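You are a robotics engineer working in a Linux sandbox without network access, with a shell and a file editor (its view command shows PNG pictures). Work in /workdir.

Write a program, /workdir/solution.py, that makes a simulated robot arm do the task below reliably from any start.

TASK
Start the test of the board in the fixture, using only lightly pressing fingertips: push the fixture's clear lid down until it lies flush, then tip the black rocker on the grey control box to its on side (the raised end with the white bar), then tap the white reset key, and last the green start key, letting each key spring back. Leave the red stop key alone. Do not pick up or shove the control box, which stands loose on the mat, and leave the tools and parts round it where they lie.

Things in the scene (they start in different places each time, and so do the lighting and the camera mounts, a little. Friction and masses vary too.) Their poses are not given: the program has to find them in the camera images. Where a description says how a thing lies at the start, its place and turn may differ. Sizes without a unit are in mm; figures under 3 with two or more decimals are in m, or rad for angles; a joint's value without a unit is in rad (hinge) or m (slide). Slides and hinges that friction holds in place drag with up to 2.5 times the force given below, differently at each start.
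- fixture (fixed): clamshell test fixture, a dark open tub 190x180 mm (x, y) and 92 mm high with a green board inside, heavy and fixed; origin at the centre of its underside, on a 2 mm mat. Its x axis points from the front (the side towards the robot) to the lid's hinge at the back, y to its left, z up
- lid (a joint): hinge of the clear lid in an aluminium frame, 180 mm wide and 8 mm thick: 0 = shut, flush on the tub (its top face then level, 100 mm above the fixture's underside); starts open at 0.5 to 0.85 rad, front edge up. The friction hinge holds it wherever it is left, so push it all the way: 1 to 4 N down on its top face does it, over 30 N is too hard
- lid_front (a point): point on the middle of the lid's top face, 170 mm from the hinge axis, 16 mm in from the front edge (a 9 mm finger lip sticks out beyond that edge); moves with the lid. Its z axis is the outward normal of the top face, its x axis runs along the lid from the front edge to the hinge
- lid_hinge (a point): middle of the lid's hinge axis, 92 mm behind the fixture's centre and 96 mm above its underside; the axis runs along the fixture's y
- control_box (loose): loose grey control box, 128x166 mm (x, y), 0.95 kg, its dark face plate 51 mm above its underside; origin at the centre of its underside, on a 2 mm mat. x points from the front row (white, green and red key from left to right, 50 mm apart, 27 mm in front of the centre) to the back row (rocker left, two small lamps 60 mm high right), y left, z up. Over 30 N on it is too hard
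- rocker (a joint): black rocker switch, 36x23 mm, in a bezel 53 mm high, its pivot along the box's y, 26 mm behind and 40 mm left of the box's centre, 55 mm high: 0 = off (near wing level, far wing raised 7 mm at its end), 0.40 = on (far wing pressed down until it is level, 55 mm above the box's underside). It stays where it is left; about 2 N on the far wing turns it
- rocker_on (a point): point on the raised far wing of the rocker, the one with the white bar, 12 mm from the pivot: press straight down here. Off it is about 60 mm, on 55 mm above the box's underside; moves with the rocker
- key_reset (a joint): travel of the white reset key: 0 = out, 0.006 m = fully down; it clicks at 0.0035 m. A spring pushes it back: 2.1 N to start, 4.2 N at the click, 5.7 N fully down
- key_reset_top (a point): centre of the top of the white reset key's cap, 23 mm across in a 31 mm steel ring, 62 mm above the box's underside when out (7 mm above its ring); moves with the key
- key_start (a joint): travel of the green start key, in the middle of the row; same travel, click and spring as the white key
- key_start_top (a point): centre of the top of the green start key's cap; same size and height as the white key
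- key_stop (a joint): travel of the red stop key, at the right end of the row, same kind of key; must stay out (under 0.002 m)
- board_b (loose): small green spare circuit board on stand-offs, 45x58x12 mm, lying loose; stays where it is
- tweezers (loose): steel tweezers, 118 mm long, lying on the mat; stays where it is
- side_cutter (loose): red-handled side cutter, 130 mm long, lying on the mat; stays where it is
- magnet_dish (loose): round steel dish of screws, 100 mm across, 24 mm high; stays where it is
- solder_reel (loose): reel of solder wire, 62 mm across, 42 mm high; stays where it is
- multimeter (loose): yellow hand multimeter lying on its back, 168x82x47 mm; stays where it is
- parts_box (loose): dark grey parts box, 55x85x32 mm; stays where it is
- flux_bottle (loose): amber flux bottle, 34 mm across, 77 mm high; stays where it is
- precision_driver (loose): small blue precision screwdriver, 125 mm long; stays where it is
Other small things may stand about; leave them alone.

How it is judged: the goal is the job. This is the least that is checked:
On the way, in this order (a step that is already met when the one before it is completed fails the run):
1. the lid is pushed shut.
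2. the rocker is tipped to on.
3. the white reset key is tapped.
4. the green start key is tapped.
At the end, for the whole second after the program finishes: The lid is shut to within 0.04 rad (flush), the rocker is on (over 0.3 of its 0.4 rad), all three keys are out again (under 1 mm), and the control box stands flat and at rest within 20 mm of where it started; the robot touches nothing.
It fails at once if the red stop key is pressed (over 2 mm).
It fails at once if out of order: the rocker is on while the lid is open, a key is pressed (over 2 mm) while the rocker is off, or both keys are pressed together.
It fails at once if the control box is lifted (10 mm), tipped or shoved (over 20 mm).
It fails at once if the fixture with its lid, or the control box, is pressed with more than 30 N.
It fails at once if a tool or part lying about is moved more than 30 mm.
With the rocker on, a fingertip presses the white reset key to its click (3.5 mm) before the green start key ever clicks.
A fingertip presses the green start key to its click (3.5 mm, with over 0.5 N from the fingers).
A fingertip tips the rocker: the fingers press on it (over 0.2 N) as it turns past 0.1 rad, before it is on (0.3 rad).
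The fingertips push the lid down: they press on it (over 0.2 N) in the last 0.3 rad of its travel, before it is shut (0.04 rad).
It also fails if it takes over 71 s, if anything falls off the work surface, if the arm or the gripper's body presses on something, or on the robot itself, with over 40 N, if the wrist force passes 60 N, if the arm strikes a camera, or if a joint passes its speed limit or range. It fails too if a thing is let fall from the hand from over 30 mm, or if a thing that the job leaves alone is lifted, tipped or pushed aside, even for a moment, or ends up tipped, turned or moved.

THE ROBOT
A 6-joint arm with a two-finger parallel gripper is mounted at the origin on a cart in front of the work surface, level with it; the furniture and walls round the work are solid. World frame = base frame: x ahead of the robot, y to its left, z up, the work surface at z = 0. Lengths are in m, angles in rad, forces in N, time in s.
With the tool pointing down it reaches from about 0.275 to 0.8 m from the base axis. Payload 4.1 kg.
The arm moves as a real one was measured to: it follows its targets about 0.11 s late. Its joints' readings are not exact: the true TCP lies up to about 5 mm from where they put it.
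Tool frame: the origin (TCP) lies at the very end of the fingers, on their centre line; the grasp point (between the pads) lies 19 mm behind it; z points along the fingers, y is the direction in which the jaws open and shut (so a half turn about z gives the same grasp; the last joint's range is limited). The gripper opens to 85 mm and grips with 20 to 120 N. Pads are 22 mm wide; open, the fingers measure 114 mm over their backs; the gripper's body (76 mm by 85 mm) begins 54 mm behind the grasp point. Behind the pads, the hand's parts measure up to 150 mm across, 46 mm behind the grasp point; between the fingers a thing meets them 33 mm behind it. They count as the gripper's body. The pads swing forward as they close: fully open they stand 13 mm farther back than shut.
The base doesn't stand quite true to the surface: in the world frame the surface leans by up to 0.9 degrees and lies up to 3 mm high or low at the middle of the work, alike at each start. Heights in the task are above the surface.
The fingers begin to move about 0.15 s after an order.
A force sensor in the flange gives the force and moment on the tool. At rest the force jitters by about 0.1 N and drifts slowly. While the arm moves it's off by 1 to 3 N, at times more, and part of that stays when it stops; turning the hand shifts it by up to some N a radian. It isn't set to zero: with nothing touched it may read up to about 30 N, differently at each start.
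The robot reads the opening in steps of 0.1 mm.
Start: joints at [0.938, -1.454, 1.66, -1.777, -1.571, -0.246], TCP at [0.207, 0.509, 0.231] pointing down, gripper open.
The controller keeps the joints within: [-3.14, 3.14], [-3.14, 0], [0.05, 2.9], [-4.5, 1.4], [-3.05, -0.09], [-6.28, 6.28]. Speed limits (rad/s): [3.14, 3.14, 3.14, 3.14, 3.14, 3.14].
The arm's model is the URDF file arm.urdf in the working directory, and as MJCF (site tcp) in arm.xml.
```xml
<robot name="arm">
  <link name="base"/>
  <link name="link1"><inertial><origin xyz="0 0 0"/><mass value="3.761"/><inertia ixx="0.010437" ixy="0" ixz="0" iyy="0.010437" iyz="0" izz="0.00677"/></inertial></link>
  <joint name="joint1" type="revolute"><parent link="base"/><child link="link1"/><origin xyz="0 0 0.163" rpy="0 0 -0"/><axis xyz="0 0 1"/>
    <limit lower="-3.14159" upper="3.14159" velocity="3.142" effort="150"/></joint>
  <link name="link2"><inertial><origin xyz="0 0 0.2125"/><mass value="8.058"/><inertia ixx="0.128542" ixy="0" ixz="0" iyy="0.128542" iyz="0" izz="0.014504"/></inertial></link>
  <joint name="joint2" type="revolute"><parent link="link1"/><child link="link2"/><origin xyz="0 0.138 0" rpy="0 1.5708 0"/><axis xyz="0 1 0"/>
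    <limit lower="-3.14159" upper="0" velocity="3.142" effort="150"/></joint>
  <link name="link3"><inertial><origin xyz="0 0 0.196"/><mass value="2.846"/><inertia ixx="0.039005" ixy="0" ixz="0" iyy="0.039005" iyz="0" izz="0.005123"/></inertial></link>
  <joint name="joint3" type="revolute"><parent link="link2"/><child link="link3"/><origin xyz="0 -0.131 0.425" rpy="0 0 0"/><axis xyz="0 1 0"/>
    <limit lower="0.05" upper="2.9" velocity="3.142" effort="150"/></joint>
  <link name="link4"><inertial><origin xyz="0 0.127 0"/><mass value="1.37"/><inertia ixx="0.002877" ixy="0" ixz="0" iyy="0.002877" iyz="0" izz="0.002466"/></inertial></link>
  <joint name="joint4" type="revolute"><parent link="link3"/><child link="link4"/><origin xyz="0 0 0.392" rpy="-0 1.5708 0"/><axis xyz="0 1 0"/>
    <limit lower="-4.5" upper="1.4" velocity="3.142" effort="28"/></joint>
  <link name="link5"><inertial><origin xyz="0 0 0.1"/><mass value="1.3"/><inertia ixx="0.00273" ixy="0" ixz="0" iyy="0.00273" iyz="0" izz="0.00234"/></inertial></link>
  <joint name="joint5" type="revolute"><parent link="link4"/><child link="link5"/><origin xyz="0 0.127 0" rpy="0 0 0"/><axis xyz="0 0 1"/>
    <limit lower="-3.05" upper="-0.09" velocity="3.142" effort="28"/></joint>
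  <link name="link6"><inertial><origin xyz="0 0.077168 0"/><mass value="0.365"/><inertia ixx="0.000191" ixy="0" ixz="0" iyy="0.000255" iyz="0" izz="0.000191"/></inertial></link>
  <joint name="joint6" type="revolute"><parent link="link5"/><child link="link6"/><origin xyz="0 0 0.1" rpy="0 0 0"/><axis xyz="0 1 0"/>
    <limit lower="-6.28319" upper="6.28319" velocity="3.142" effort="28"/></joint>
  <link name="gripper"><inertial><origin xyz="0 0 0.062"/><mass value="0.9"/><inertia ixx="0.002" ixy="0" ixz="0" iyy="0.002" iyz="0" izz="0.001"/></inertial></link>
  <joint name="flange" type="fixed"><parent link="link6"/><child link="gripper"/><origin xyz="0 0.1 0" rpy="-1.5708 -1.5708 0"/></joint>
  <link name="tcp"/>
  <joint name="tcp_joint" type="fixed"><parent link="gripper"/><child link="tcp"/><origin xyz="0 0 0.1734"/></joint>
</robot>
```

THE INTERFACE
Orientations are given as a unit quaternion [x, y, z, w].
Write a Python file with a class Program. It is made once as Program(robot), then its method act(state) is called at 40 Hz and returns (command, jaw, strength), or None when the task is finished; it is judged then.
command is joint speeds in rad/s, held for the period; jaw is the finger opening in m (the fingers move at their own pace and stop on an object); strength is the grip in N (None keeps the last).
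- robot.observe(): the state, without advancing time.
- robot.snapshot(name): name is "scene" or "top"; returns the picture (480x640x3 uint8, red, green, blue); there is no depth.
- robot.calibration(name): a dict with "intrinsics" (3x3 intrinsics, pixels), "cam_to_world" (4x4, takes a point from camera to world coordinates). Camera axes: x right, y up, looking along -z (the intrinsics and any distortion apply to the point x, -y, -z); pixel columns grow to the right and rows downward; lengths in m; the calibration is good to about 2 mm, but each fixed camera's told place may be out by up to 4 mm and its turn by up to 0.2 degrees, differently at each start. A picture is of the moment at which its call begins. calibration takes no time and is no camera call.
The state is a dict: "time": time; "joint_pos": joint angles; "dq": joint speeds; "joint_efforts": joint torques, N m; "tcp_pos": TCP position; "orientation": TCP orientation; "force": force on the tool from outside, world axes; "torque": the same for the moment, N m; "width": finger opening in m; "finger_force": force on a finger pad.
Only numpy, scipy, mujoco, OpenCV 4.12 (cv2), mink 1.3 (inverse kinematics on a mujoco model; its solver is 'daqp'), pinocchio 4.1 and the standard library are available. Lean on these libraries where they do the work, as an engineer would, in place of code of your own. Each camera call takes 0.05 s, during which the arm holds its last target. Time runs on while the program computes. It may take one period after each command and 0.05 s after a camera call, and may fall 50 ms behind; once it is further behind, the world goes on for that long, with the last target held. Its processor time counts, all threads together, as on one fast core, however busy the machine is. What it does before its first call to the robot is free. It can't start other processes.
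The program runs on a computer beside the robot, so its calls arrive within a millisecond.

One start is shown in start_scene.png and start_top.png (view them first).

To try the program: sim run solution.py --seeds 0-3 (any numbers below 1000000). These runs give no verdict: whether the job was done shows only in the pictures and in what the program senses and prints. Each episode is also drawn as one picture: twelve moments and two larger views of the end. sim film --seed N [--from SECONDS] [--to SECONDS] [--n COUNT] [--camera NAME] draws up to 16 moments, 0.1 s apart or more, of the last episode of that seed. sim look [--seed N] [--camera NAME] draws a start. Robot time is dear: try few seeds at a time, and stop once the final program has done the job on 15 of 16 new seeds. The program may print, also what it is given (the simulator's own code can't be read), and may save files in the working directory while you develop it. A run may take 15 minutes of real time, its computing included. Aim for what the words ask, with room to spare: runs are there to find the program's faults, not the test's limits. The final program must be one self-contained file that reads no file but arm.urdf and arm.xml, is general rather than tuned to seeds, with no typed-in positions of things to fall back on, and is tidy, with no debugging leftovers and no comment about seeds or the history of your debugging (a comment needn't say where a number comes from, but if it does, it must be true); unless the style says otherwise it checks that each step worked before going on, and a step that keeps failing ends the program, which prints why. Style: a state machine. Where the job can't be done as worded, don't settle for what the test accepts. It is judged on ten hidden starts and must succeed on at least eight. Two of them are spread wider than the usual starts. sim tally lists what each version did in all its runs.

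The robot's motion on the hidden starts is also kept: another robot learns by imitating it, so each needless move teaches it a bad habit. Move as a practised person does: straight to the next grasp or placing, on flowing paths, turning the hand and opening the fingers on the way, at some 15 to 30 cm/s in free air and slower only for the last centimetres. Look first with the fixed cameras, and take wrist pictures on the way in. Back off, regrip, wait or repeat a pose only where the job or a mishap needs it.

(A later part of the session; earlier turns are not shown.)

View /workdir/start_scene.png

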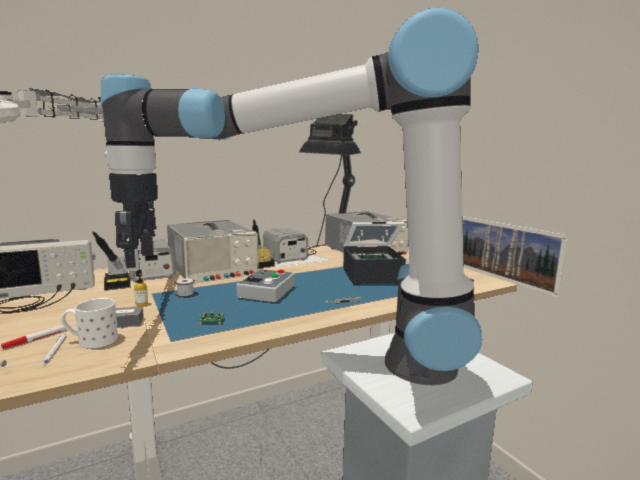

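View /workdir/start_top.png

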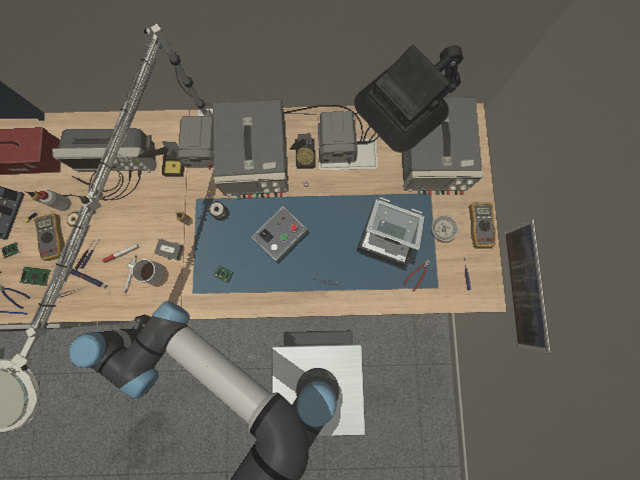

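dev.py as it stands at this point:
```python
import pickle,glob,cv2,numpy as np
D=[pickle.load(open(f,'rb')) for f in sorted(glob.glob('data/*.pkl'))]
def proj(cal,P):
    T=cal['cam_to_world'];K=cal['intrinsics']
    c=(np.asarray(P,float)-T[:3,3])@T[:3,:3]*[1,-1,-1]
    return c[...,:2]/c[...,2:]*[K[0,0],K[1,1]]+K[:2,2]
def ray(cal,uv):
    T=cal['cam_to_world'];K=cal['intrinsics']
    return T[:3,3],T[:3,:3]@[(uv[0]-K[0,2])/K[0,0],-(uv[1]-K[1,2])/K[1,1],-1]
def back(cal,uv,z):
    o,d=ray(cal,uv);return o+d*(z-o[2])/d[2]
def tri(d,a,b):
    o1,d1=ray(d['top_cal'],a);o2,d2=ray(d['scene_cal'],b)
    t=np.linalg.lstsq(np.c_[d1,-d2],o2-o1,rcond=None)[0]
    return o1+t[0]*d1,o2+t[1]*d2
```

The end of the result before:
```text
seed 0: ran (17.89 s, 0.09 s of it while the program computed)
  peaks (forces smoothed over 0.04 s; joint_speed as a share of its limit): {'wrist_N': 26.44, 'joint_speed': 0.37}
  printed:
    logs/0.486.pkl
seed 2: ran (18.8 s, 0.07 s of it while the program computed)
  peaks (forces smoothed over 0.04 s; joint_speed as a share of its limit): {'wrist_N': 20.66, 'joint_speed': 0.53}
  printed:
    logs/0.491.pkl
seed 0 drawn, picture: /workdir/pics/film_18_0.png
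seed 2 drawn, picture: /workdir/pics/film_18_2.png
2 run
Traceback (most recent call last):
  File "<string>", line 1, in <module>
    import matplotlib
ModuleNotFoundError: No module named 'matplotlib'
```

```bash
cd /workdir; cat > plot.py <<'E'
import pickle,sys,cv2,numpy as np
def panel(series,title,W=480,H=300,yl=None):
    im=np.full((H,W,3),255,np.uint8)
    X=np.concatenate([s[0] for s in series]);Y=np.concatenate([s[1] for s in series])
    x0,x1=X.min(),X.max()+1e-6;y0,y1=yl or (Y.min(),Y.max())
    fx=lambda x:(30+(x-x0)/(x1-x0)*(W-40));fy=lambda y:(H-20-(y-y0)/(y1-y0)*(H-40))
    def ticks(a,b):
        st=min([s for s in (.1,.2,.5,1,2,5,10,20,50,100) if (b-a)/s<13]);return np.arange(np.ceil(a/st)*st,b,st)
    for y in ticks(y0,y1): cv2.line(im,(30,int(fy(y))),(W,int(fy(y))),(220,)*3);cv2.putText(im,'%g'%round(y,1),(0,int(fy(y))+4),0,.4,(0,0,0))
    for x in ticks(x0,x1): cv2.line(im,(int(fx(x)),20),(int(fx(x)),H-20),(220,)*3);cv2.putText(im,'%g'%round(x,1),(int(fx(x))-8,H-5),0,.4,(0,0,0))
    for s,c in zip(series,[(0,0,255),(0,160,0),(255,0,0),(0,0,0)]): cv2.polylines(im,[np.c_[fx(s[0]),fy(s[1])].astype(np.int32)],False,c,1,cv2.LINE_AA)
    cv2.putText(im,title,(40,14),0,.5,(0,0,0));return im
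if __name__=='__main__':
  rows=[]
  for f in sys.argv[1:]:
    L=pickle.load(open(f,'rb'))[0];g=lambda k:np.array([l[k] for l in L]);t=g('time');F=g('force');F=F-F[0];z=g('tcp_pos')[:,2]*1e3;tag=g('tag')
    rows.append(panel([(t,F[:,i]) for i in range(3)]+[(t,z/10)],f,1920))
    r=[]
    for n in ('lid','rocker','white','green'):
        m=np.where((tag==n)|(tag==n+'_hold'))[0];m=np.arange(m[0]-6,m[-1]+10)
        r.append(panel([(z[m],F[m,i]-F[m[14],i]) for i in range(3)],n))
    rows.append(np.hstack(r))
  cv2.imwrite('m.png',np.vstack(rows))
E
python plot.py logs/*.pkl
python - <<'E'
import pickle,numpy as np
L=pickle.load(open('logs/0.486.pkl','rb'))[0]
for i,l in enumerate(L):
    if any(x['tag'] in('lid_hold','rocker_hold') for x in L[i:i+12]): print(l['tag'],round(l['time'],3),(l['target'][2]*1e3).round(2),(l['tcp_pos'][2]*1e3).round(2),l['force'].round(2),l['torque'].round(3),l['width'])
E
```

View /workdir/m.png

View /workdir/pics/film_18_0.png

```text
lid 5.017 104.81 105.88 [  7.58   5.64 -13.57] [ 0.115  0.165 -0.082] 0.0
lid 5.042 104.61 105.68 [  7.57   5.43 -13.48] [ 0.129  0.154 -0.093] 0.0
lid 5.067 104.41 105.48 [  7.76   5.51 -13.63] [ 0.132  0.139 -0.08 ] 0.0
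lid 5.092 104.21 105.28 [  7.68   5.75 -13.58] [ 0.118  0.166 -0.101] 0.0
lid 5.117 104.01 105.09 [  7.45   5.62 -13.44] [ 0.116  0.158 -0.098] 0.0
lid 5.142 103.81 104.88 [  7.4    5.46 -13.84] [ 0.115  0.173 -0.077] 0.0
lid 5.167 103.61 104.68 [  7.32   5.02 -13.42] [ 0.098  0.181 -0.089] 0.0
lid 5.192 103.41 104.48 [  7.41   5.18 -13.22] [ 0.101  0.199 -0.08 ] 0.0
lid 5.217 103.21 104.28 [  7.64   5.28 -13.  ] [ 0.1    0.159 -0.085] 0.0
lid 5.242 103.01 104.08 [  7.6    5.41 -13.23] [ 0.105  0.163 -0.073] 0.0
lid 5.267 102.81 103.88 [  7.8    5.24 -13.15] [ 0.086  0.175 -0.082] 0.0
lid_hold 5.292 102.81 103.7 [ 5.43  5.38 -7.55] [ 0.072  0.812 -0.078] 0.0
lid_hold 5.317 102.81 103.61 [ 2.97  5.06 -3.75] [-0.02   1.478 -0.083] 0.0
lid_hold 5.342 102.81 103.55 [ 1.4   4.9  -0.68] [-0.088  1.926 -0.076] 0.0
lid_hold 5.367 102.81 103.52 [0.61 4.82 0.94] [-0.119  2.2   -0.092] 0.0
lid_hold 5.392 102.81 103.51 [-0.16  4.77  1.59] [-0.156  2.336 -0.089] 0.0
lid_hold 5.417 102.81 103.5 [-0.33  4.73  1.79] [-0.167  2.419 -0.075] 0.0
lid_hold 5.442 102.81 103.5 [-0.67  4.68  2.19] [-0.191  2.435 -0.078] 0.0
lid_hold 5.467 102.81 103.5 [-0.52  4.66  2.08] [-0.17   2.451 -0.085] 0.0
lid_hold 5.492 102.81 103.5 [-0.35  4.5   2.17] [-0.196  2.469 -0.086] 0.0
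lid_hold 5.517 102.81 103.5 [-0.65  4.45  2.08] [-0.188  2.466 -0.092] 0.0
lid_hold 5.542 102.81 103.5 [-0.48  4.4   1.83] [-0.203  2.467 -0.084] 0.0
lid_hold 5.567 102.81 103.5 [-0.59  4.43  2.03] [-0.197  2.484 -0.096] 0.0
rocker 8.867 60.0 61.07 [  5.76   0.16 -12.7 ] [ 0.595  0.179 -0.023] -0.0
rocker 8.892 59.8 60.86 [  5.78  -0.07 -12.5 ] [ 0.558  0.186 -0.035] -0.0
rocker 8.917 59.6 60.67 [  5.8   -0.07 -12.48] [ 0.569  0.161 -0.017] -0.0
rocker 8.942 59.4 60.47 [  5.82  -0.38 -12.7 ] [ 0.516  0.178 -0.033] -0.0
rocker 8.967 59.2 60.26 [  5.65  -0.56 -12.46] [ 0.527  0.159 -0.036] -0.0
rocker 8.992 59.0 60.07 [  5.74  -0.19 -12.36] [ 0.58   0.175 -0.03 ] -0.0
rocker 9.017 58.8 59.86 [  5.65  -0.19 -12.54] [ 0.576  0.196 -0.032] -0.0
rocker 9.042 58.6 59.66 [  5.66  -0.4  -12.59] [ 0.531  0.17  -0.038] -0.0
rocker 9.067 58.4 59.46 [  5.53  -0.58 -12.79] [ 0.532  0.181 -0.045] -0.0
rocker 9.092 58.2 59.26 [  5.42  -0.36 -12.52] [ 0.536  0.186 -0.044] -0.0
rocker 9.117 58.0 59.07 [ 4.81  0.09 -9.35] [ 0.689  0.402 -0.054] 0.0
rocker_hold 9.142 58.0 58.95 [ 2.83  1.72 -3.95] [ 1.001  1.011 -0.039] 0.0
rocker_hold 9.167 58.0 58.85 [ 0.99  2.54 -0.07] [ 1.221  1.508 -0.063] 0.0
rocker_hold 9.192 58.0 58.77 [-0.55  3.03  3.36] [ 1.421  1.908 -0.067] 0.0
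rocker_hold 9.217 58.0 58.73 [-1.58  3.54  5.41] [ 1.542  2.196 -0.078] 0.0
rocker_hold 9.242 58.0 58.7 [-2.25  4.05  6.45] [ 1.635  2.349 -0.077] 0.0
rocker_hold 9.267 58.0 58.69 [-2.3   4.2   7.13] [ 1.646  2.433 -0.081] 0.0
rocker_hold 9.292 58.0 58.69 [-2.52  4.19  7.13] [ 1.665  2.5   -0.072] 0.0
rocker_hold 9.317 58.0 58.68 [-2.78  4.24  7.26] [ 1.661  2.533 -0.068] 0.0
rocker_hold 9.342 58.0 58.68 [-2.71  4.31  7.33] [ 1.669  2.519 -0.076] 0.0
rocker_hold 9.367 58.0 58.68 [-2.63  4.18  7.28] [ 1.684  2.546 -0.075] 0.0
rocker_hold 9.392 58.0 58.68 [-2.96  4.44  7.39] [ 1.69   2.546 -0.076] 0.0
rocker_hold 9.417 58.0 58.68 [-2.81  4.28  7.26] [ 1.666  2.537 -0.076] 0.0
```

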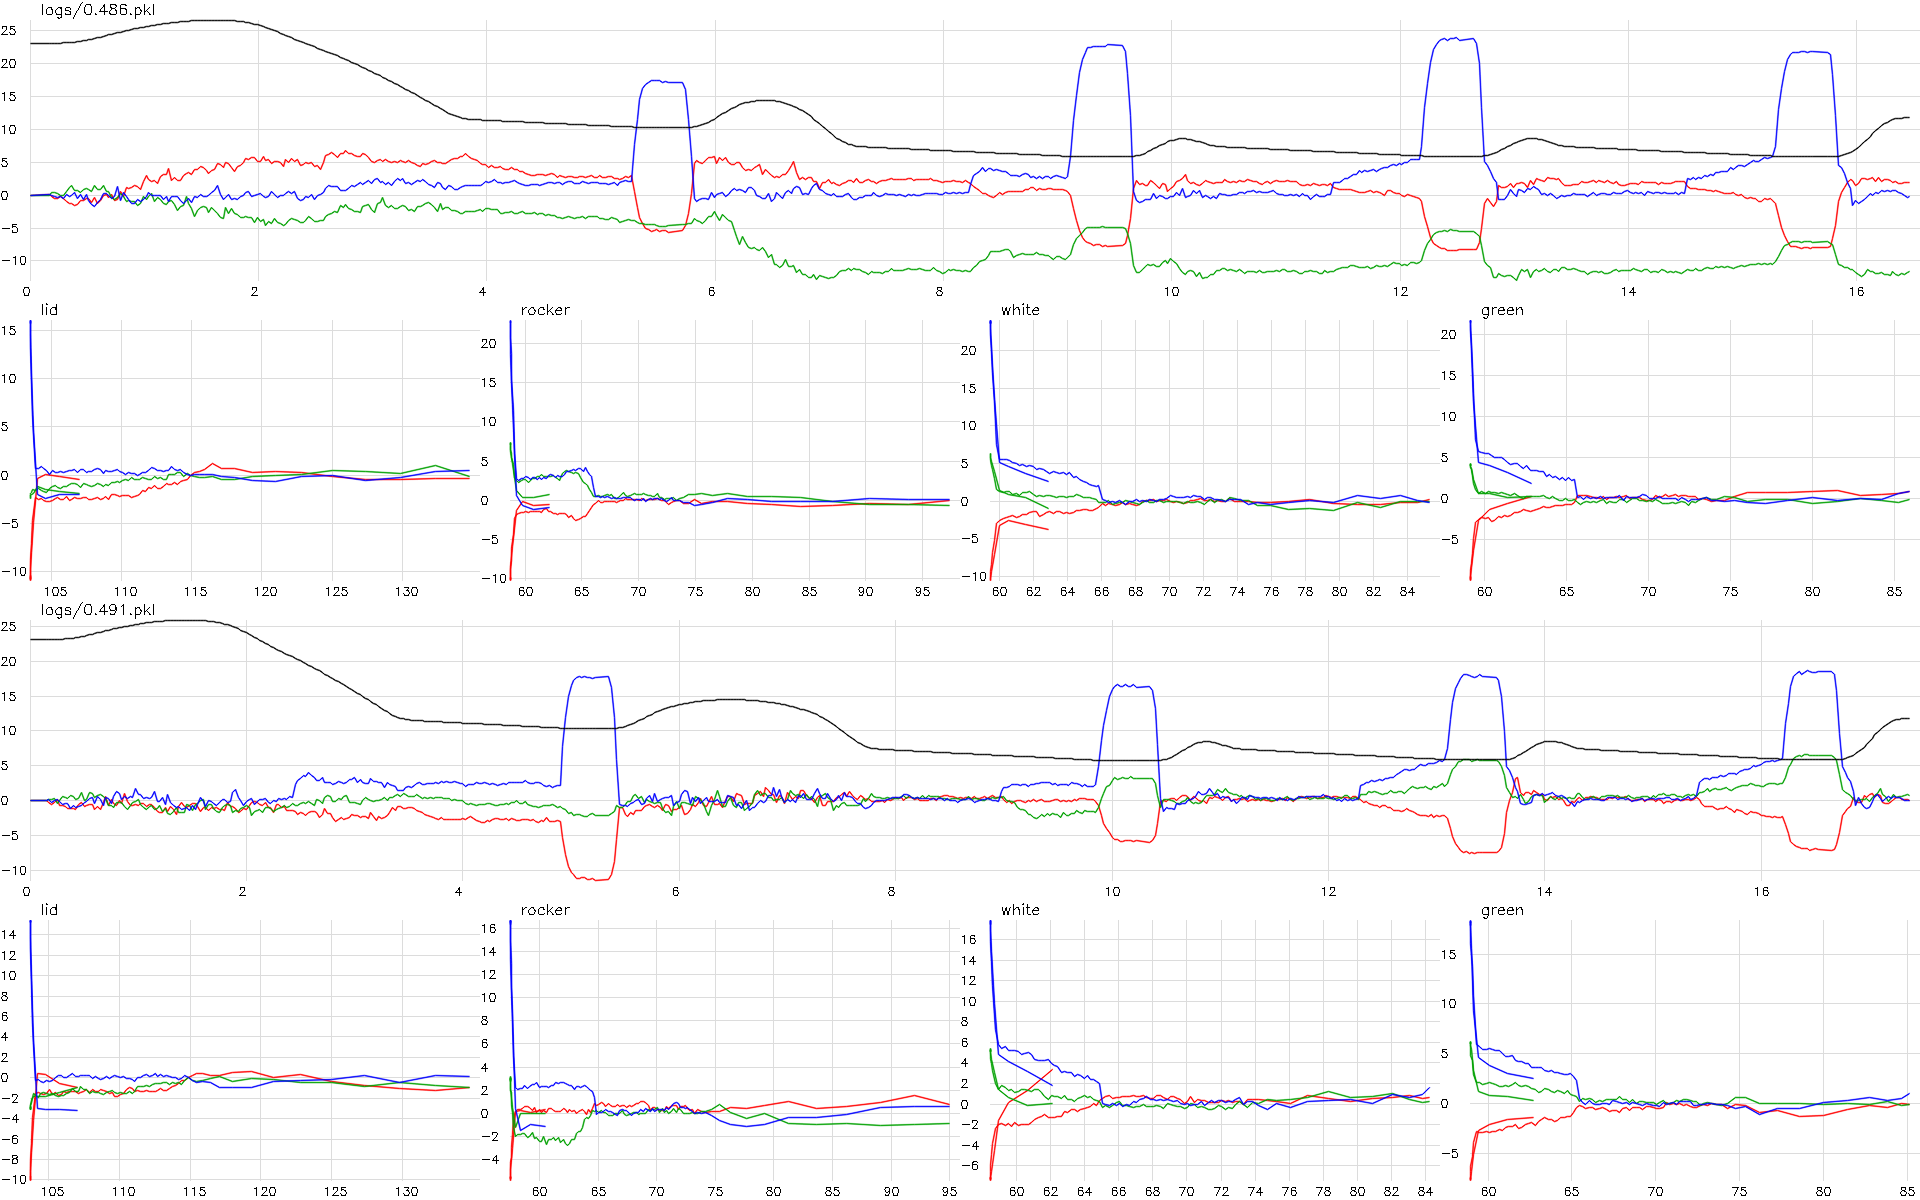

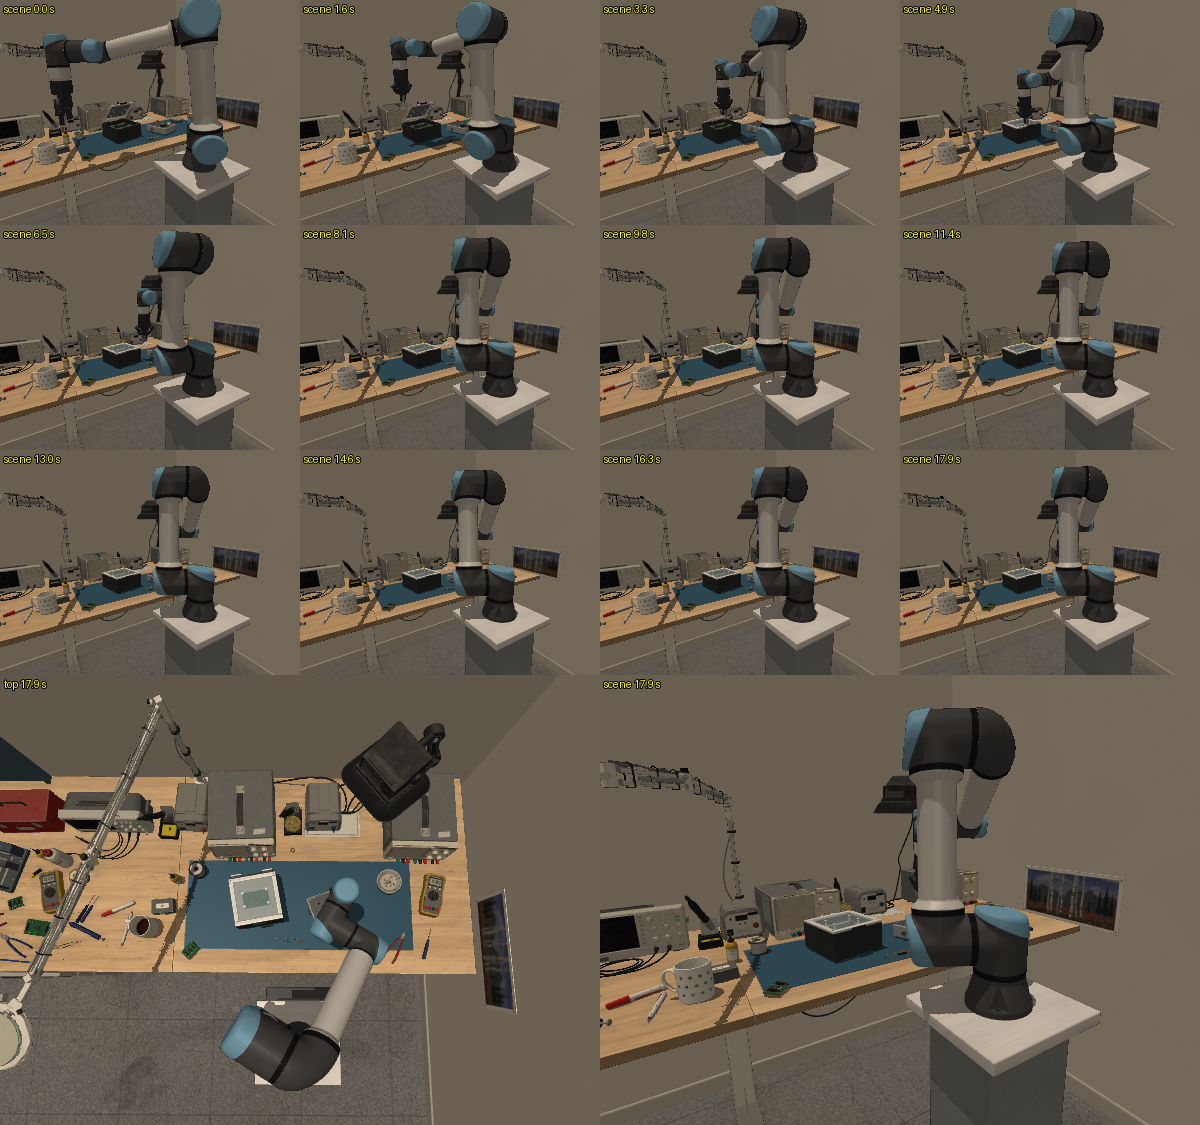

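```bash
cd /workdir; cat > solution.py <<'E'
"""Start the board test: shut the fixture's lid, tip the rocker on, tap reset, tap start.

One picture from the top camera gives the poses of the fixture and the control box. All pressing
is done with the shut fingertips pointing down. Each press is ended and checked by the wrist force,
and the height felt in one press tells the next where to slow down.
"""
import enum
import itertools
from collections import deque

import cv2
import mink
import mujoco
import numpy as np
from scipy import ndimage, optimize
from scipy.interpolate import BSpline

# Shapes, in the frames of the fixture and the control box, with heights above the work surface.
MAT = 0.002
TUB = np.array(list(itertools.product((-0.095, 0.095), (-0.09, 0.09), (MAT, MAT + 0.092))))
HINGE = np.array([0.092, 0.0, MAT + 0.096])
LID_LENGTH, LID_HALF_WIDTH, LID_FACE = 0.186, 0.09, 0.004
LID = np.array(list(itertools.product((0, LID_LENGTH), (-LID_HALF_WIDTH, LID_HALF_WIDTH), (-LID_FACE, LID_FACE))))
BOX_FACE = np.array(list(itertools.product((-0.064, 0.064), (-0.083, 0.083), (MAT + 0.051,))))
KEYS = {"white": np.array([-0.027, 0.05, MAT + 0.062]),
        "green": np.array([-0.027, 0.0, MAT + 0.062]),
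        "red": np.array([-0.027, -0.05, MAT + 0.062])}
KEY_RADIUS, KEY_SPRING = 0.0115, 600.0
ROCKER_PIVOT = np.array([0.026, 0.04, MAT + 0.055])
ROCKER_RISE = 0.007
PAD_HALF_WIDTH = 0.011

# Motion.
PERIOD = 0.025
UP = np.array([0.0, 0.0, 1.0])
GRIP = 20.0
FREE_SPEED, SWING_SPEED, LIFT_OFF_SPEED = 0.28, 0.12, 0.04
SEAT_SPEED, ROCKER_SPEED, ROCKER_END_SPEED, KEY_SPEED = 0.006, 0.011, 0.004, 0.016
ACCELERATION = 0.7
TURN_RATE, MAX_JOINT_SPEED = 1.0, 2.4

# Pressing.
LID_RADIUS = 0.166       # from the hinge to the fingertips' front edge
LID_SLACK = 0.009        # how far the shut lid may be felt from its nominal height
ROCKER_AIM = 0.015       # from the pivot to the fingertips' middle, so that they miss the near wing
ROCKER_ON_TRAVEL = 0.0058
KEY_DEPTH = 0.0046       # past the click, short of the bottom
STOP_RISE = 3.0          # rise of force over the drag that marks an end stop
PRESS_LIMIT = 8.0        # most force on the rocker or a key before turning back
BUMP = 16.0              # force that counts as running into something
TRIES = 3


class Failure(Exception):
    """The job cannot go on; the message says why."""


def place(pose, points):
    """World coordinates of points given in the frame of a thing standing at (x, y, yaw)."""
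    c, s = np.cos(pose[2]), np.sin(pose[2])
    return np.asarray(points) @ [[c, s, 0], [-s, c, 0], [0, 0, 1]] + [pose[0], pose[1], 0]


def on_lid(angle, points):
    """Fixture coordinates of lid points (distance from the hinge, y, height over the lid's mid-plane)."""
    c, s = np.cos(angle), np.sin(angle)
    return HINGE + np.asarray(points) @ [[-c, 0, s], [0, 1, 0], [s, 0, c]]


# ---------------------------------------------------------------- seeing

class View:
    """A picture with its calibration, split into layers that pick out the mat and the keys."""

    def __init__(self, image, calibration):
        pose = calibration["cam_to_world"]
        self.eye = pose[:3, 3]
        self.to_pixels = (pose[:3, :3] * [1, -1, -1]) @ calibration["intrinsics"].T
        r, g, b = cv2.split(image.astype(np.float32))
        self.layers = {"blue": (b - r) / (b + r + 20),
                       "red": (r - np.maximum(g, b)) / (r + 20),
                       "green": (g - np.maximum(r, b)) / (g + 20),
                       "white": np.log(np.minimum(r, np.minimum(g, b)) + 20)}
        self.smooth = {name: cv2.GaussianBlur(layer, (0, 0), 0.8) for name, layer in self.layers.items()}

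    def project(self, points):
        p = (points - self.eye) @ self.to_pixels
        return p[..., :2] / p[..., 2:]

    def on_plane(self, pixel, z):
        ray = np.linalg.solve(self.to_pixels.T, [pixel[0], pixel[1], 1.0])
        return self.eye + ray * (z - self.eye[2]) / ray[2]

    def sample(self, name, points):
        pixels = self.project(points).astype(np.float32)[None]
        return cv2.remap(self.smooth[name], pixels, None, cv2.INTER_LINEAR, borderMode=cv2.BORDER_REPLICATE)[0]


def refine(cost, start, steps, evaluations=150):
    """Minimise cost near start, where steps gives the scale of each parameter."""
    simplex = np.vstack([np.zeros(len(steps)), np.eye(len(steps))])
    result = optimize.minimize(lambda u: cost(start + u * steps), simplex[0], method="Nelder-Mead",
                               options={"initial_simplex": simplex, "xatol": 0.03, "fatol": np.inf,
                                        "maxfev": evaluations})
    return start + result.x * steps


def circle(radius, n=16):
    a = np.linspace(0, 2 * np.pi, n, endpoint=False)
    return radius * np.c_[np.cos(a), np.sin(a), np.zeros(n)]


def fill(image, pixels, value):
    hull = cv2.convexHull(np.round(pixels * 16).astype(np.int32))
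    return cv2.fillConvexPoly(image, hull, value, cv2.LINE_AA, 4)


def key_contrast(top, colour, centre):
    """How much more of its colour a key cap at centre has than its surroundings."""
    cap = top.sample(colour, centre + circle(0.6 * KEY_RADIUS))
    around = top.sample(colour, centre + circle(1.8 * KEY_RADIUS))
    return np.percentile(cap, 25) - np.percentile(around, 75)


def key_candidates(top, colour):
    """Centres of the spots of that colour that look like a key cap."""
    _, _, stats, centres = cv2.connectedComponentsWithStats((top.layers[colour] > 0.2).astype(np.uint8))
    spots = [top.on_plane(c, KEYS[colour][2]) for c, s in zip(centres, stats) if 12 <= s[cv2.CC_STAT_AREA] <= 90]
    return [p for p in spots if key_contrast(top, colour, p) > 0.1]


def find_box(top):
    """(x, y, yaw) of the control box from its row of keys, or None."""
    guesses = []
    for green, red in itertools.product(key_candidates(top, "green"), key_candidates(top, "red")):
        if abs(np.linalg.norm(green - red) - np.linalg.norm(KEYS["green"] - KEYS["red"])) < 0.008:
            yaw = np.arctan2(red[0] - green[0], green[1] - red[1])
            guesses.append(np.r_[(green - place([0, 0, yaw], KEYS["green"]))[:2], yaw])
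    if not guesses:
        return None
    cap = np.vstack([circle(0.5 * KEY_RADIUS), circle(0.85 * KEY_RADIUS)])
    around = circle(1.5 * KEY_RADIUS, 32)

    def misfit(pose):
        return sum(top.sample(colour, place(pose, key + around)).mean()
                   - top.sample(colour, place(pose, key + cap)).mean() for colour, key in KEYS.items())

    return refine(misfit, min(guesses, key=misfit), np.array([0.002, 0.002, 0.03]))


def things_on_mat(top):
    """A map of the top picture: +1 where something hides the blue mat, -1 on the mat, 0 beyond it."""
    blue = cv2.blur(top.layers["blue"], (5, 5))
    bluish = blue > 0.55 * np.percentile(blue[::2, ::2], 96.5)
    labels, _ = ndimage.label(cv2.dilate(bluish.astype(np.uint8), np.ones((7, 7))))
    mat = bluish & (labels == np.bincount(labels[bluish]).argmax())
    outline = fill(np.zeros(mat.shape, np.uint8), np.argwhere(mat)[:, ::-1], 1)
    share = top.layers["blue"] / np.median(blue[mat])
    return (np.clip(3 * (0.55 - share), -1, 1) * outline).astype(np.float32)


def lid_border(inset):
    """Points along the four sides of the lid's top face, that far in from its edges."""
    u = np.linspace(0.1, 0.9, 12)
    along, across, one = u * LID_LENGTH, (2 * u - 1) * LID_HALF_WIDTH, np.ones_like(u)
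    side = (LID_HALF_WIDTH - inset) * one
    sides = [(along, side), (along, -side), (inset * one, across), ((LID_LENGTH - inset) * one, across)]
    return np.vstack([np.c_[r, y, LID_FACE * one] for r, y in sides])


def find_fixture(top, box):
    """(x, y, yaw, lid angle) of the fixture from its outline on the mat and the lid's bright frame, or None."""
    things = things_on_mat(top)
    things[fill(np.zeros(things.shape, np.uint8), top.project(place(box, BOX_FACE * [1.1, 1.1, 1])), 1) > 0] = 0
    row, column = np.unravel_index(cv2.blur(things, (45, 45)).argmax(), things.shape)
    middle = top.on_plane((column, row), HINGE[2])
    corner = np.maximum([column - 70, row - 70], 0)
    window = things[corner[1]:row + 70, corner[0]:column + 70].copy()
    usual_area = fill(np.zeros(things.shape, np.uint8), top.project(place([*middle[:2], 0], TUB)), 255).sum()
    border = np.vstack([lid_border(inset) for inset in (-0.005, 0.007, 0.022)])

    def misfit(pose):
        outline = np.zeros(window.shape, np.uint8)
        for part in (TUB, on_lid(pose[3], LID)):
            fill(outline, top.project(place(pose, part)) - corner, 255)
        outside, frame, pane = top.sample("white", place(pose, on_lid(pose[3], border))).reshape(3, -1)
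        framed = np.clip(frame - outside, 0, 0.5).mean() + np.clip(frame - pane, 0, 0.2).mean()
        return -(outline * window).sum() / usual_area - 0.4 * framed

    steps = np.array([0.01, 0.01, 0.15, 0.1])
    fits = [refine(misfit, np.r_[middle[:2], yaw, angle], steps, 70)
            for yaw in (-0.6, -0.2, 0.2, 0.6) for angle in (0.55, 0.8)]
    pose = refine(misfit, min(fits, key=misfit), steps / 3)
    return pose if misfit(pose) < -0.75 and 0.25 < pose[3] < 1.15 else None


# ---------------------------------------------------------------- moving

class Arm:
    """Turns fingertip targets, with the tool pointing down, into joint speeds."""

    def __init__(self):
        self.configuration = mink.Configuration(mujoco.MjModel.from_xml_path("arm.xml"))
        self.task = mink.FrameTask("tcp", "site", position_cost=1.0, orientation_cost=0.5)
        self.limits = [mink.ConfigurationLimit(self.configuration.model)]
        self.position = self.yaw = None

    def start_from(self, state):
        self.configuration.update(state["joint_pos"])
        self.position = np.array(state["tcp_pos"])
        self.yaw = 2 * np.arctan2(state["orientation"][1], state["orientation"][0])

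    def step(self, position, yaw):
        self.position, self.yaw = position, yaw
        down = mink.SO3(np.array([0.0, np.cos(yaw / 2), np.sin(yaw / 2), 0.0]))
        self.task.set_target(mink.SE3.from_rotation_and_translation(down, position))
        speeds = mink.solve_ik(self.configuration, [self.task], PERIOD, "daqp", damping=1e-6, limits=self.limits)
        speeds /= max(1.0, np.abs(speeds).max() / MAX_JOINT_SPEED)
        self.configuration.integrate_inplace(speeds, PERIOD)
        return speeds

    def line_up(self, yaw, goal):
        """The hand's yaw at goal, along the given direction, and the turn of the last joint that it takes."""
        swing = np.arctan2(goal[1], goal[0]) - np.arctan2(self.position[1], self.position[0])
        turn = (yaw - self.yaw - swing + np.pi / 2) % np.pi - np.pi / 2
        return self.yaw + swing + turn, turn


def curve(*controls):
    """Points along the B-spline with these control points."""
    degree = min(3, len(controls) - 1)
    knots = np.r_[[0] * degree, np.linspace(0, 1, len(controls) - degree + 1), [1] * degree]
    return BSpline(knots, np.array(controls), degree)(np.linspace(0, 1, 200))


def hop(start, goal, height):
    """A path that leaves start straight up, arches over below the given height and comes straight down on goal."""
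    return curve(start, start + 0.015 * UP, [*start[:2], height], [*goal[:2], height], goal)


def length(path):
    return np.linalg.norm(np.diff(path, axis=0), axis=1).sum()


def timed(path, first_speed, top_speed, last_speed):
    """One point of the path for each period, with limited acceleration along it and round its bends."""
    chords = np.diff(path, axis=0)
    ds = np.linalg.norm(chords, axis=1)
    bend = np.linalg.norm(np.diff(chords / ds[:, None], axis=0), axis=1) / ds[1:]
    squared = np.r_[first_speed ** 2, np.minimum(top_speed ** 2, ACCELERATION / (bend + 1e-6)), last_speed ** 2]
    gain = 2 * ACCELERATION * np.r_[0, np.cumsum(ds)]
    squared = np.minimum.accumulate(squared - gain) + gain
    squared = np.minimum.accumulate((squared + gain)[::-1])[::-1] - gain
    speed = np.sqrt(np.maximum(squared, 0))
    times = np.r_[0, np.cumsum(2 * ds / (speed[1:] + speed[:-1]))]
    ticks = np.linspace(0, times[-1], max(2, round(times[-1] / PERIOD) + 1))[1:]
    return np.column_stack([np.interp(ticks, times, axis) for axis in path.T])


# ---------------------------------------------------------------- feeling

class Touch:
    """Fingertip heights and upward forces along one downward press."""

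    def __init__(self):
        self.heights, self.forces = [], []

    def add(self, state):
        self.heights.append(state["tcp_pos"][2])
        self.forces.append(state["force"][2])

    def load(self):
        """The force now, over that at the beginning of the press."""
        return self.forces[-1] - np.median(self.forces[:6])

    def at_stop(self):
        """Whether the force has just risen clear of the steady drag."""
        return len(self.forces) > 8 and self.forces[-1] - np.median(self.forces[-12:-3]) > STOP_RISE

    def onset(self, least_step, spring=0.0, skip_last=0):
        """The height at which the force stepped up (to rise on at the spring rate), or None if it has not."""
        n = len(self.forces) - skip_last
        if n < 8:
            return None
        heights, forces = np.array(self.heights[:n]), np.array(self.forces[:n])
        edges = (heights[3:-3] + heights[4:-2]) / 2
        touching = np.arange(n) >= np.arange(4, n - 2)[:, None]
        rest = forces - spring * (edges[:, None] - heights) * touching
        before = rest.mean(axis=1, where=~touching, keepdims=True)
        after = rest.mean(axis=1, where=touching, keepdims=True)
        best = ((rest - np.where(touching, after, before)) ** 2).sum(axis=1).argmin()
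        return edges[best] if after[best, 0] - before[best, 0] > least_step else None


# ---------------------------------------------------------------- the job

class State(enum.Enum):
    LOOK = enum.auto()
    REACH_LID = enum.auto()
    SHUT_LID = enum.auto()
    BACK_OFF_LID = enum.auto()
    REACH_ROCKER = enum.auto()
    TIP_ROCKER = enum.auto()
    REACH_KEY = enum.auto()
    TAP_KEY = enum.auto()
    WITHDRAW = enum.auto()
    DONE = enum.auto()


class Program:
    """A state machine. Each state's handler yields one (position, yaw) a period and returns the next state."""

    def __init__(self, robot):
        self.robot = robot
        self.arm = Arm()
        self.handlers = {State.LOOK: self.look,
                         State.REACH_LID: self.reach_lid,
                         State.SHUT_LID: self.shut_lid,
                         State.BACK_OFF_LID: self.back_off_lid,
                         State.REACH_ROCKER: self.reach_rocker,
                         State.TIP_ROCKER: self.tip_rocker,
                         State.REACH_KEY: self.reach_key,
                         State.TAP_KEY: self.tap_key,
                         State.WITHDRAW: self.withdraw}
        self.state = State.LOOK
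        self.running = self.look()
        self.sensed = None
        self.recent_forces = deque(maxlen=10)
        self.unloaded = None             # upward force read with nothing touched
        self.misses = {}
        self.box = self.fixture = None
        self.height_error = 0.0          # felt height less nominal height at the last press
        self.lid_radius = LID_RADIUS
        self.rocker_aim = ROCKER_AIM
        self.rocker_top = None           # height at which the raised wing was first felt
        self.keys_to_tap = ["white", "green"]

    def act(self, state):
        self.sensed = state
        self.recent_forces.append(np.array(state["force"]))
        if self.unloaded is None:
            self.unloaded = state["force"][2]
            self.arm.start_from(state)
        while self.state is not State.DONE:
            try:
                return self.arm.step(*next(self.running)), 0.0, GRIP
            except StopIteration as finished:
                self.enter(finished.value)
            except Failure as failure:
                print(f"Giving up in {self.state.name}: {failure}")
                self.enter(State.DONE if self.state is State.LOOK else State.WITHDRAW)
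        return None

    def enter(self, state):
        self.state = state
        self.running = None if state is State.DONE else self.handlers[state]()

    def missed(self, step, why):
        """Note a failed try at a step, and give up when it keeps failing."""
        self.misses[step] = self.misses.get(step, 0) + 1
        if self.misses[step] >= TRIES:
            raise Failure(f"{why}, after {TRIES} tries")
        print(f"Trying again: {why}")

    def bumped(self):
        now, earlier = self.recent_forces[-1], self.recent_forces[0]
        return now[2] - self.unloaded > BUMP or np.linalg.norm((now - earlier)[:2]) > BUMP

    def travel(self, path, first_speed, last_speed, direction=None):
        """Follow a path through free air, lining the hand up with direction on the way."""
        start_yaw = self.arm.yaw
        yaw, turn = (start_yaw, 0.0) if direction is None else self.arm.line_up(direction, path[-1])
        top_speed = min(FREE_SPEED, length(path) * TURN_RATE / max(abs(turn), 1e-3))
        points = timed(path, first_speed, top_speed, last_speed)
        progress = np.clip(np.linspace(-0.1, 1.1, len(points)), 0, 1)
        for tick, (point, u) in enumerate(zip(points, progress)):
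            # The load of the press before takes the first ticks to fade.
            if tick > 2 * self.recent_forces.maxlen and self.bumped():
                raise Failure("the hand ran into something")
            yield point, start_yaw + (yaw - start_yaw) * u * u * (3 - 2 * u)

    def lowered(self, speed, floor=-np.inf):
        """The next target of a straight press down."""
        x, y, z = self.arm.position
        return np.array([x, y, max(z - speed * PERIOD, min(z, floor))]), self.arm.yaw

    def lid_arc(self, first_angle, last_angle):
        """Where the TCP goes as the fingertips' front edge rides on the lid between these angles."""
        edge = [on_lid(a, [self.lid_radius, 0, LID_FACE]) for a in np.linspace(first_angle, last_angle, 100)]
        return place(self.fixture, np.add(edge, [PAD_HALF_WIDTH, 0, 0]))

    def lid_swing(self):
        """The arc from a little above the open lid to just short of shut."""
        return self.lid_arc(self.fixture[3] + 0.08, LID_SLACK / self.lid_radius)

    def look(self):
        while True:
            top = View(self.robot.snapshot("top"), self.robot.calibration("top"))
            self.box = find_box(top)
            self.fixture = None if self.box is None else find_fixture(top, self.box)
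            if self.fixture is not None:
                return State.REACH_LID
            self.missed("look", f"the {'control box' if self.box is None else 'open fixture'} is not to be seen")
            yield self.arm.position, self.arm.yaw

    def reach_lid(self):
        """Pass over the lid's raised front edge and run in along its normal."""
        start, swing = self.arm.position, self.lid_swing()
        normal = (swing[0] - swing[1]) / np.linalg.norm(swing[0] - swing[1])
        above = swing[0] + 0.07 * normal
        halfway = [*(start + above)[:2] / 2, above[2] + 0.01]
        path = curve(start, halfway, above, swing[0] + 0.03 * normal, swing[0])
        yield from self.travel(path, 0.0, SWING_SPEED, self.fixture[2])
        return State.SHUT_LID

    def shut_lid(self):
        """Swing the lid down about its hinge, then creep until it is felt to seat on the tub."""
        for point in timed(self.lid_swing(), SWING_SPEED, SWING_SPEED, SEAT_SPEED):
            if self.bumped():
                self.missed("lid", "the lid jammed before it was shut")
                return State.BACK_OFF_LID
            yield point, self.arm.yaw
        shut = HINGE[2] + LID_FACE
        touch = Touch()
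        while self.sensed["tcp_pos"][2] > shut - LID_SLACK:
            touch.add(self.sensed)
            if touch.at_stop() or self.bumped():
                if touch.heights[-1] > shut + LID_SLACK:
                    break
                self.height_error = touch.heights[-1] - shut
                return State.REACH_ROCKER
            yield self.lowered(SEAT_SPEED)
        self.missed("lid", "the lid was not felt to seat at its shut height")
        return State.BACK_OFF_LID

    def back_off_lid(self):
        """Go back up the arc, to push again farther in from the lid's front edge."""
        way_back = [p for p in self.lid_swing()[::-20] if p[2] > self.arm.position[2]]
        self.lid_radius -= 0.015
        yield from self.travel(curve(self.arm.position, *way_back, self.lid_swing()[0]), LIFT_OFF_SPEED, 0.0)
        return State.SHUT_LID

    def reach_rocker(self):
        goal = place(self.box, ROCKER_PIVOT + [self.rocker_aim, 0, ROCKER_RISE + self.height_error + 0.006])
        height = max(self.arm.position[2] + 0.045, goal[2] + 0.015)
        yield from self.travel(hop(self.arm.position, goal, height), LIFT_OFF_SPEED, ROCKER_SPEED, self.box[2])
        return State.TIP_ROCKER

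    def tip_rocker(self):
        """Press the raised wing to its stop; it is on if it gave way by nearly its whole rise."""
        floor = ROCKER_PIVOT[2] + self.height_error - 0.008
        touch = Touch()
        while True:
            touch.add(self.sensed)
            height = touch.heights[-1]
            onset = touch.onset(least_step=0.7, skip_last=2)
            given = 0.0 if onset is None else onset - height
            if touch.load() > PRESS_LIMIT or height < floor or (given > ROCKER_ON_TRAVEL and touch.at_stop()):
                break
            near_stop = onset is not None and onset - self.arm.position[2] > ROCKER_ON_TRAVEL
            yield self.lowered(ROCKER_END_SPEED if near_stop else ROCKER_SPEED)
        if self.rocker_top is None and given > 0.0015:
            self.rocker_top = onset
        if self.rocker_top is not None and height > floor and self.rocker_top - height > ROCKER_ON_TRAVEL:
            self.height_error = height - ROCKER_PIVOT[2]
            return State.REACH_KEY
        # A short stroke means the fingertips also met the rising near wing; none, that they were beyond the far one.
        self.rocker_aim += -0.009 if self.rocker_top is None else 0.007
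        self.missed("rocker", "the rocker was not felt to tip all the way")
        return State.REACH_ROCKER

    def reach_key(self):
        top = place(self.box, KEYS[self.keys_to_tap[0]]) + self.height_error * UP
        path = hop(self.arm.position, top + 0.004 * UP, top[2] + 0.022)
        yield from self.travel(path, LIFT_OFF_SPEED, KEY_SPEED)
        return State.TAP_KEY

    def tap_key(self):
        """Press the key against its spring until it is past the click."""
        key = self.keys_to_tap[0]
        expected = KEYS[key][2] + self.height_error
        touch = Touch()
        for _ in range(round(2.0 / PERIOD)):
            touch.add(self.sensed)
            top = touch.onset(least_step=1.0, spring=KEY_SPRING)
            if top is not None and top - touch.heights[-1] > KEY_DEPTH:
                self.height_error = top - KEYS[key][2]
                self.keys_to_tap.pop(0)
                return State.REACH_KEY if self.keys_to_tap else State.WITHDRAW
            if touch.load() > PRESS_LIMIT:
                self.height_error = max(self.height_error, touch.heights[-1] - KEYS[key][2])
                break
            yield self.lowered(KEY_SPEED, (expected - 0.003 if top is None else top) - KEY_DEPTH - 0.0008)
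        self.missed(key, f"the {key} key was not felt to go down past its click")
        return State.REACH_KEY

    def withdraw(self):
        """Lift the hand clear and let it come to rest."""
        start = self.arm.position
        for point in timed(curve(start, start + 0.05 * UP), LIFT_OFF_SPEED, FREE_SPEED, 0.0):
            yield point, self.arm.yaw
        for _ in range(round(0.2 / PERIOD)):
            yield self.arm.position, self.arm.yaw
        return State.DONE
E
cat > logger.py <<'E'

import pickle
_P=Program
class Program(_P):
    log=None
    def act(s,st):
        if s.log is None: s.log=[]
        r=_P.act(s,st)
        s.log.append(dict(st,tag=s.state.name+(s.keys_to_tap[0] if s.state is State.TAP_KEY else ''),target=s.arm.position))
        if r is None:
            n='logs/%.4f.pkl'%s.box[0];pickle.dump((s.log,s.box,s.fixture),open(n,'wb'));print(n,s.box.round(3),s.fixture.round(3))
        return r
E
cat > offline.py <<'E'
from dev import *
import solution as S,time
from solution import *
for d in D:
    t=time.process_time();v=View(d['top'],d['top_cal']);b=find_box(v);f=find_fixture(v,b);print(b.round(3),f.round(3),round(time.process_time()-t,2))
# clearance of fingertip corners to the lid (with lip) on the way in, and to the shut fixture on the way to the rocker
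rng=np.random.default_rng(0);res=[]
for k in range(200):
    p=Program(None);p.arm.start_from(D[0]['state']);p.unloaded=0;p.recent_forces.append(np.zeros(3))
    p.fixture=f=np.array([rng.uniform(.44,.62),rng.uniform(-.32,.3),rng.uniform(-.6,.6),rng.uniform(.45,.92)])
    while True:
        p.box=np.array([rng.uniform(.42,.62),rng.uniform(-.34,.3),rng.uniform(-3.14,3.14)])
        if np.linalg.norm(p.box[:2]-f[:2])>.21:break
    C=np.array(list(itertools.product((-.011,.011),(-.015,.015),(0,))))
    cl=9;mx=0
    for pos,yaw in p.reach_lid():
        mx=max(mx,np.abs(p.arm.step(pos,yaw)).max())
        W=place([*pos[:2],yaw],C)+pos[2]*UP;Lc=place([0,0,-f[2]],W-[*f[:2],0])-HINGE;a=f[3]
        r=Lc@[-np.cos(a),0,np.sin(a)];h=Lc@[np.sin(a),0,np.cos(a)]
        dd=np.sqrt((r-.195).clip(0)**2+(abs(Lc[:,1])-.09).clip(0)**2+(abs(h)-.004).clip(0)**2).min()
        if np.linalg.norm(pos-p.lid_swing()[0])>.02: cl=min(cl,dd)
    for pos in timed(p.lid_arc(f[3]+.08,0),.1,.1,.01): p.arm.step(pos,yaw)
    c2=9;m2=0;s0=pos
    for pos,yaw in p.reach_rocker():
        m2=max(m2,np.abs(p.arm.step(pos,yaw)).max());Lc=place([0,0,-f[2]],pos-[*f[:2],0])
        if np.linalg.norm((pos-s0)[:2])>.02:c2=min(c2,np.linalg.norm((abs(Lc)-[.12,.105,.102]).clip(0)))
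    res.append((cl,c2,mx,m2))
print(np.min(res,0),np.max(res,0))
E
python offline.py
```

```text
[ 0.486 -0.115  1.917] [0.533 0.164 0.192 0.799] 0.1
[ 0.491 -0.309 -1.533] [0.522 0.18  0.177 0.664] 0.09
[0.529 0.059 0.768] [ 0.468 -0.273 -0.051  0.763] 0.09
[ 0.45  -0.127 -0.405] [ 0.526  0.23  -0.24   0.656] 0.09
[0.495 0.234 2.988] [ 0.537 -0.178  0.054  0.802] 0.09
[ 0.575  0.207 -1.984] [ 0.543 -0.214 -0.279  0.702] 0.11
[ 0.485 -0.239  0.201] [ 0.593  0.233 -0.127  0.526] 0.1
[ 0.475  0.093 -2.14 ] [ 0.56  -0.192  0.29   0.551] 0.09
[ 0.577  0.134 -0.665] [ 0.537 -0.213  0.211  0.603] 0.09
[ 0.562  0.159 -2.51 ] [ 0.594 -0.172  0.112  0.632] 0.09
[ 0.513  0.253 -0.814] [ 0.523 -0.187  0.002  0.774] 0.09
[0.509 0.14  2.42 ] [ 0.532 -0.251  0.093  0.668] 0.09
[0.582 0.248 2.424] [ 0.525 -0.188 -0.096  0.53 ] 0.09
[ 0.549  0.224 -2.39 ] [ 0.555 -0.178  0.085  0.741] 0.12
[0.551 0.177 0.393] [ 0.562 -0.081 -0.439  0.613] 0.14
[ 0.586 -0.201  2.955] [0.577 0.194 0.047 0.751] 0.16
[0.0184617  0.01743917 0.55596528 0.46817743] [0.03728954 0.03316693 1.01591802 1.69911013]
```

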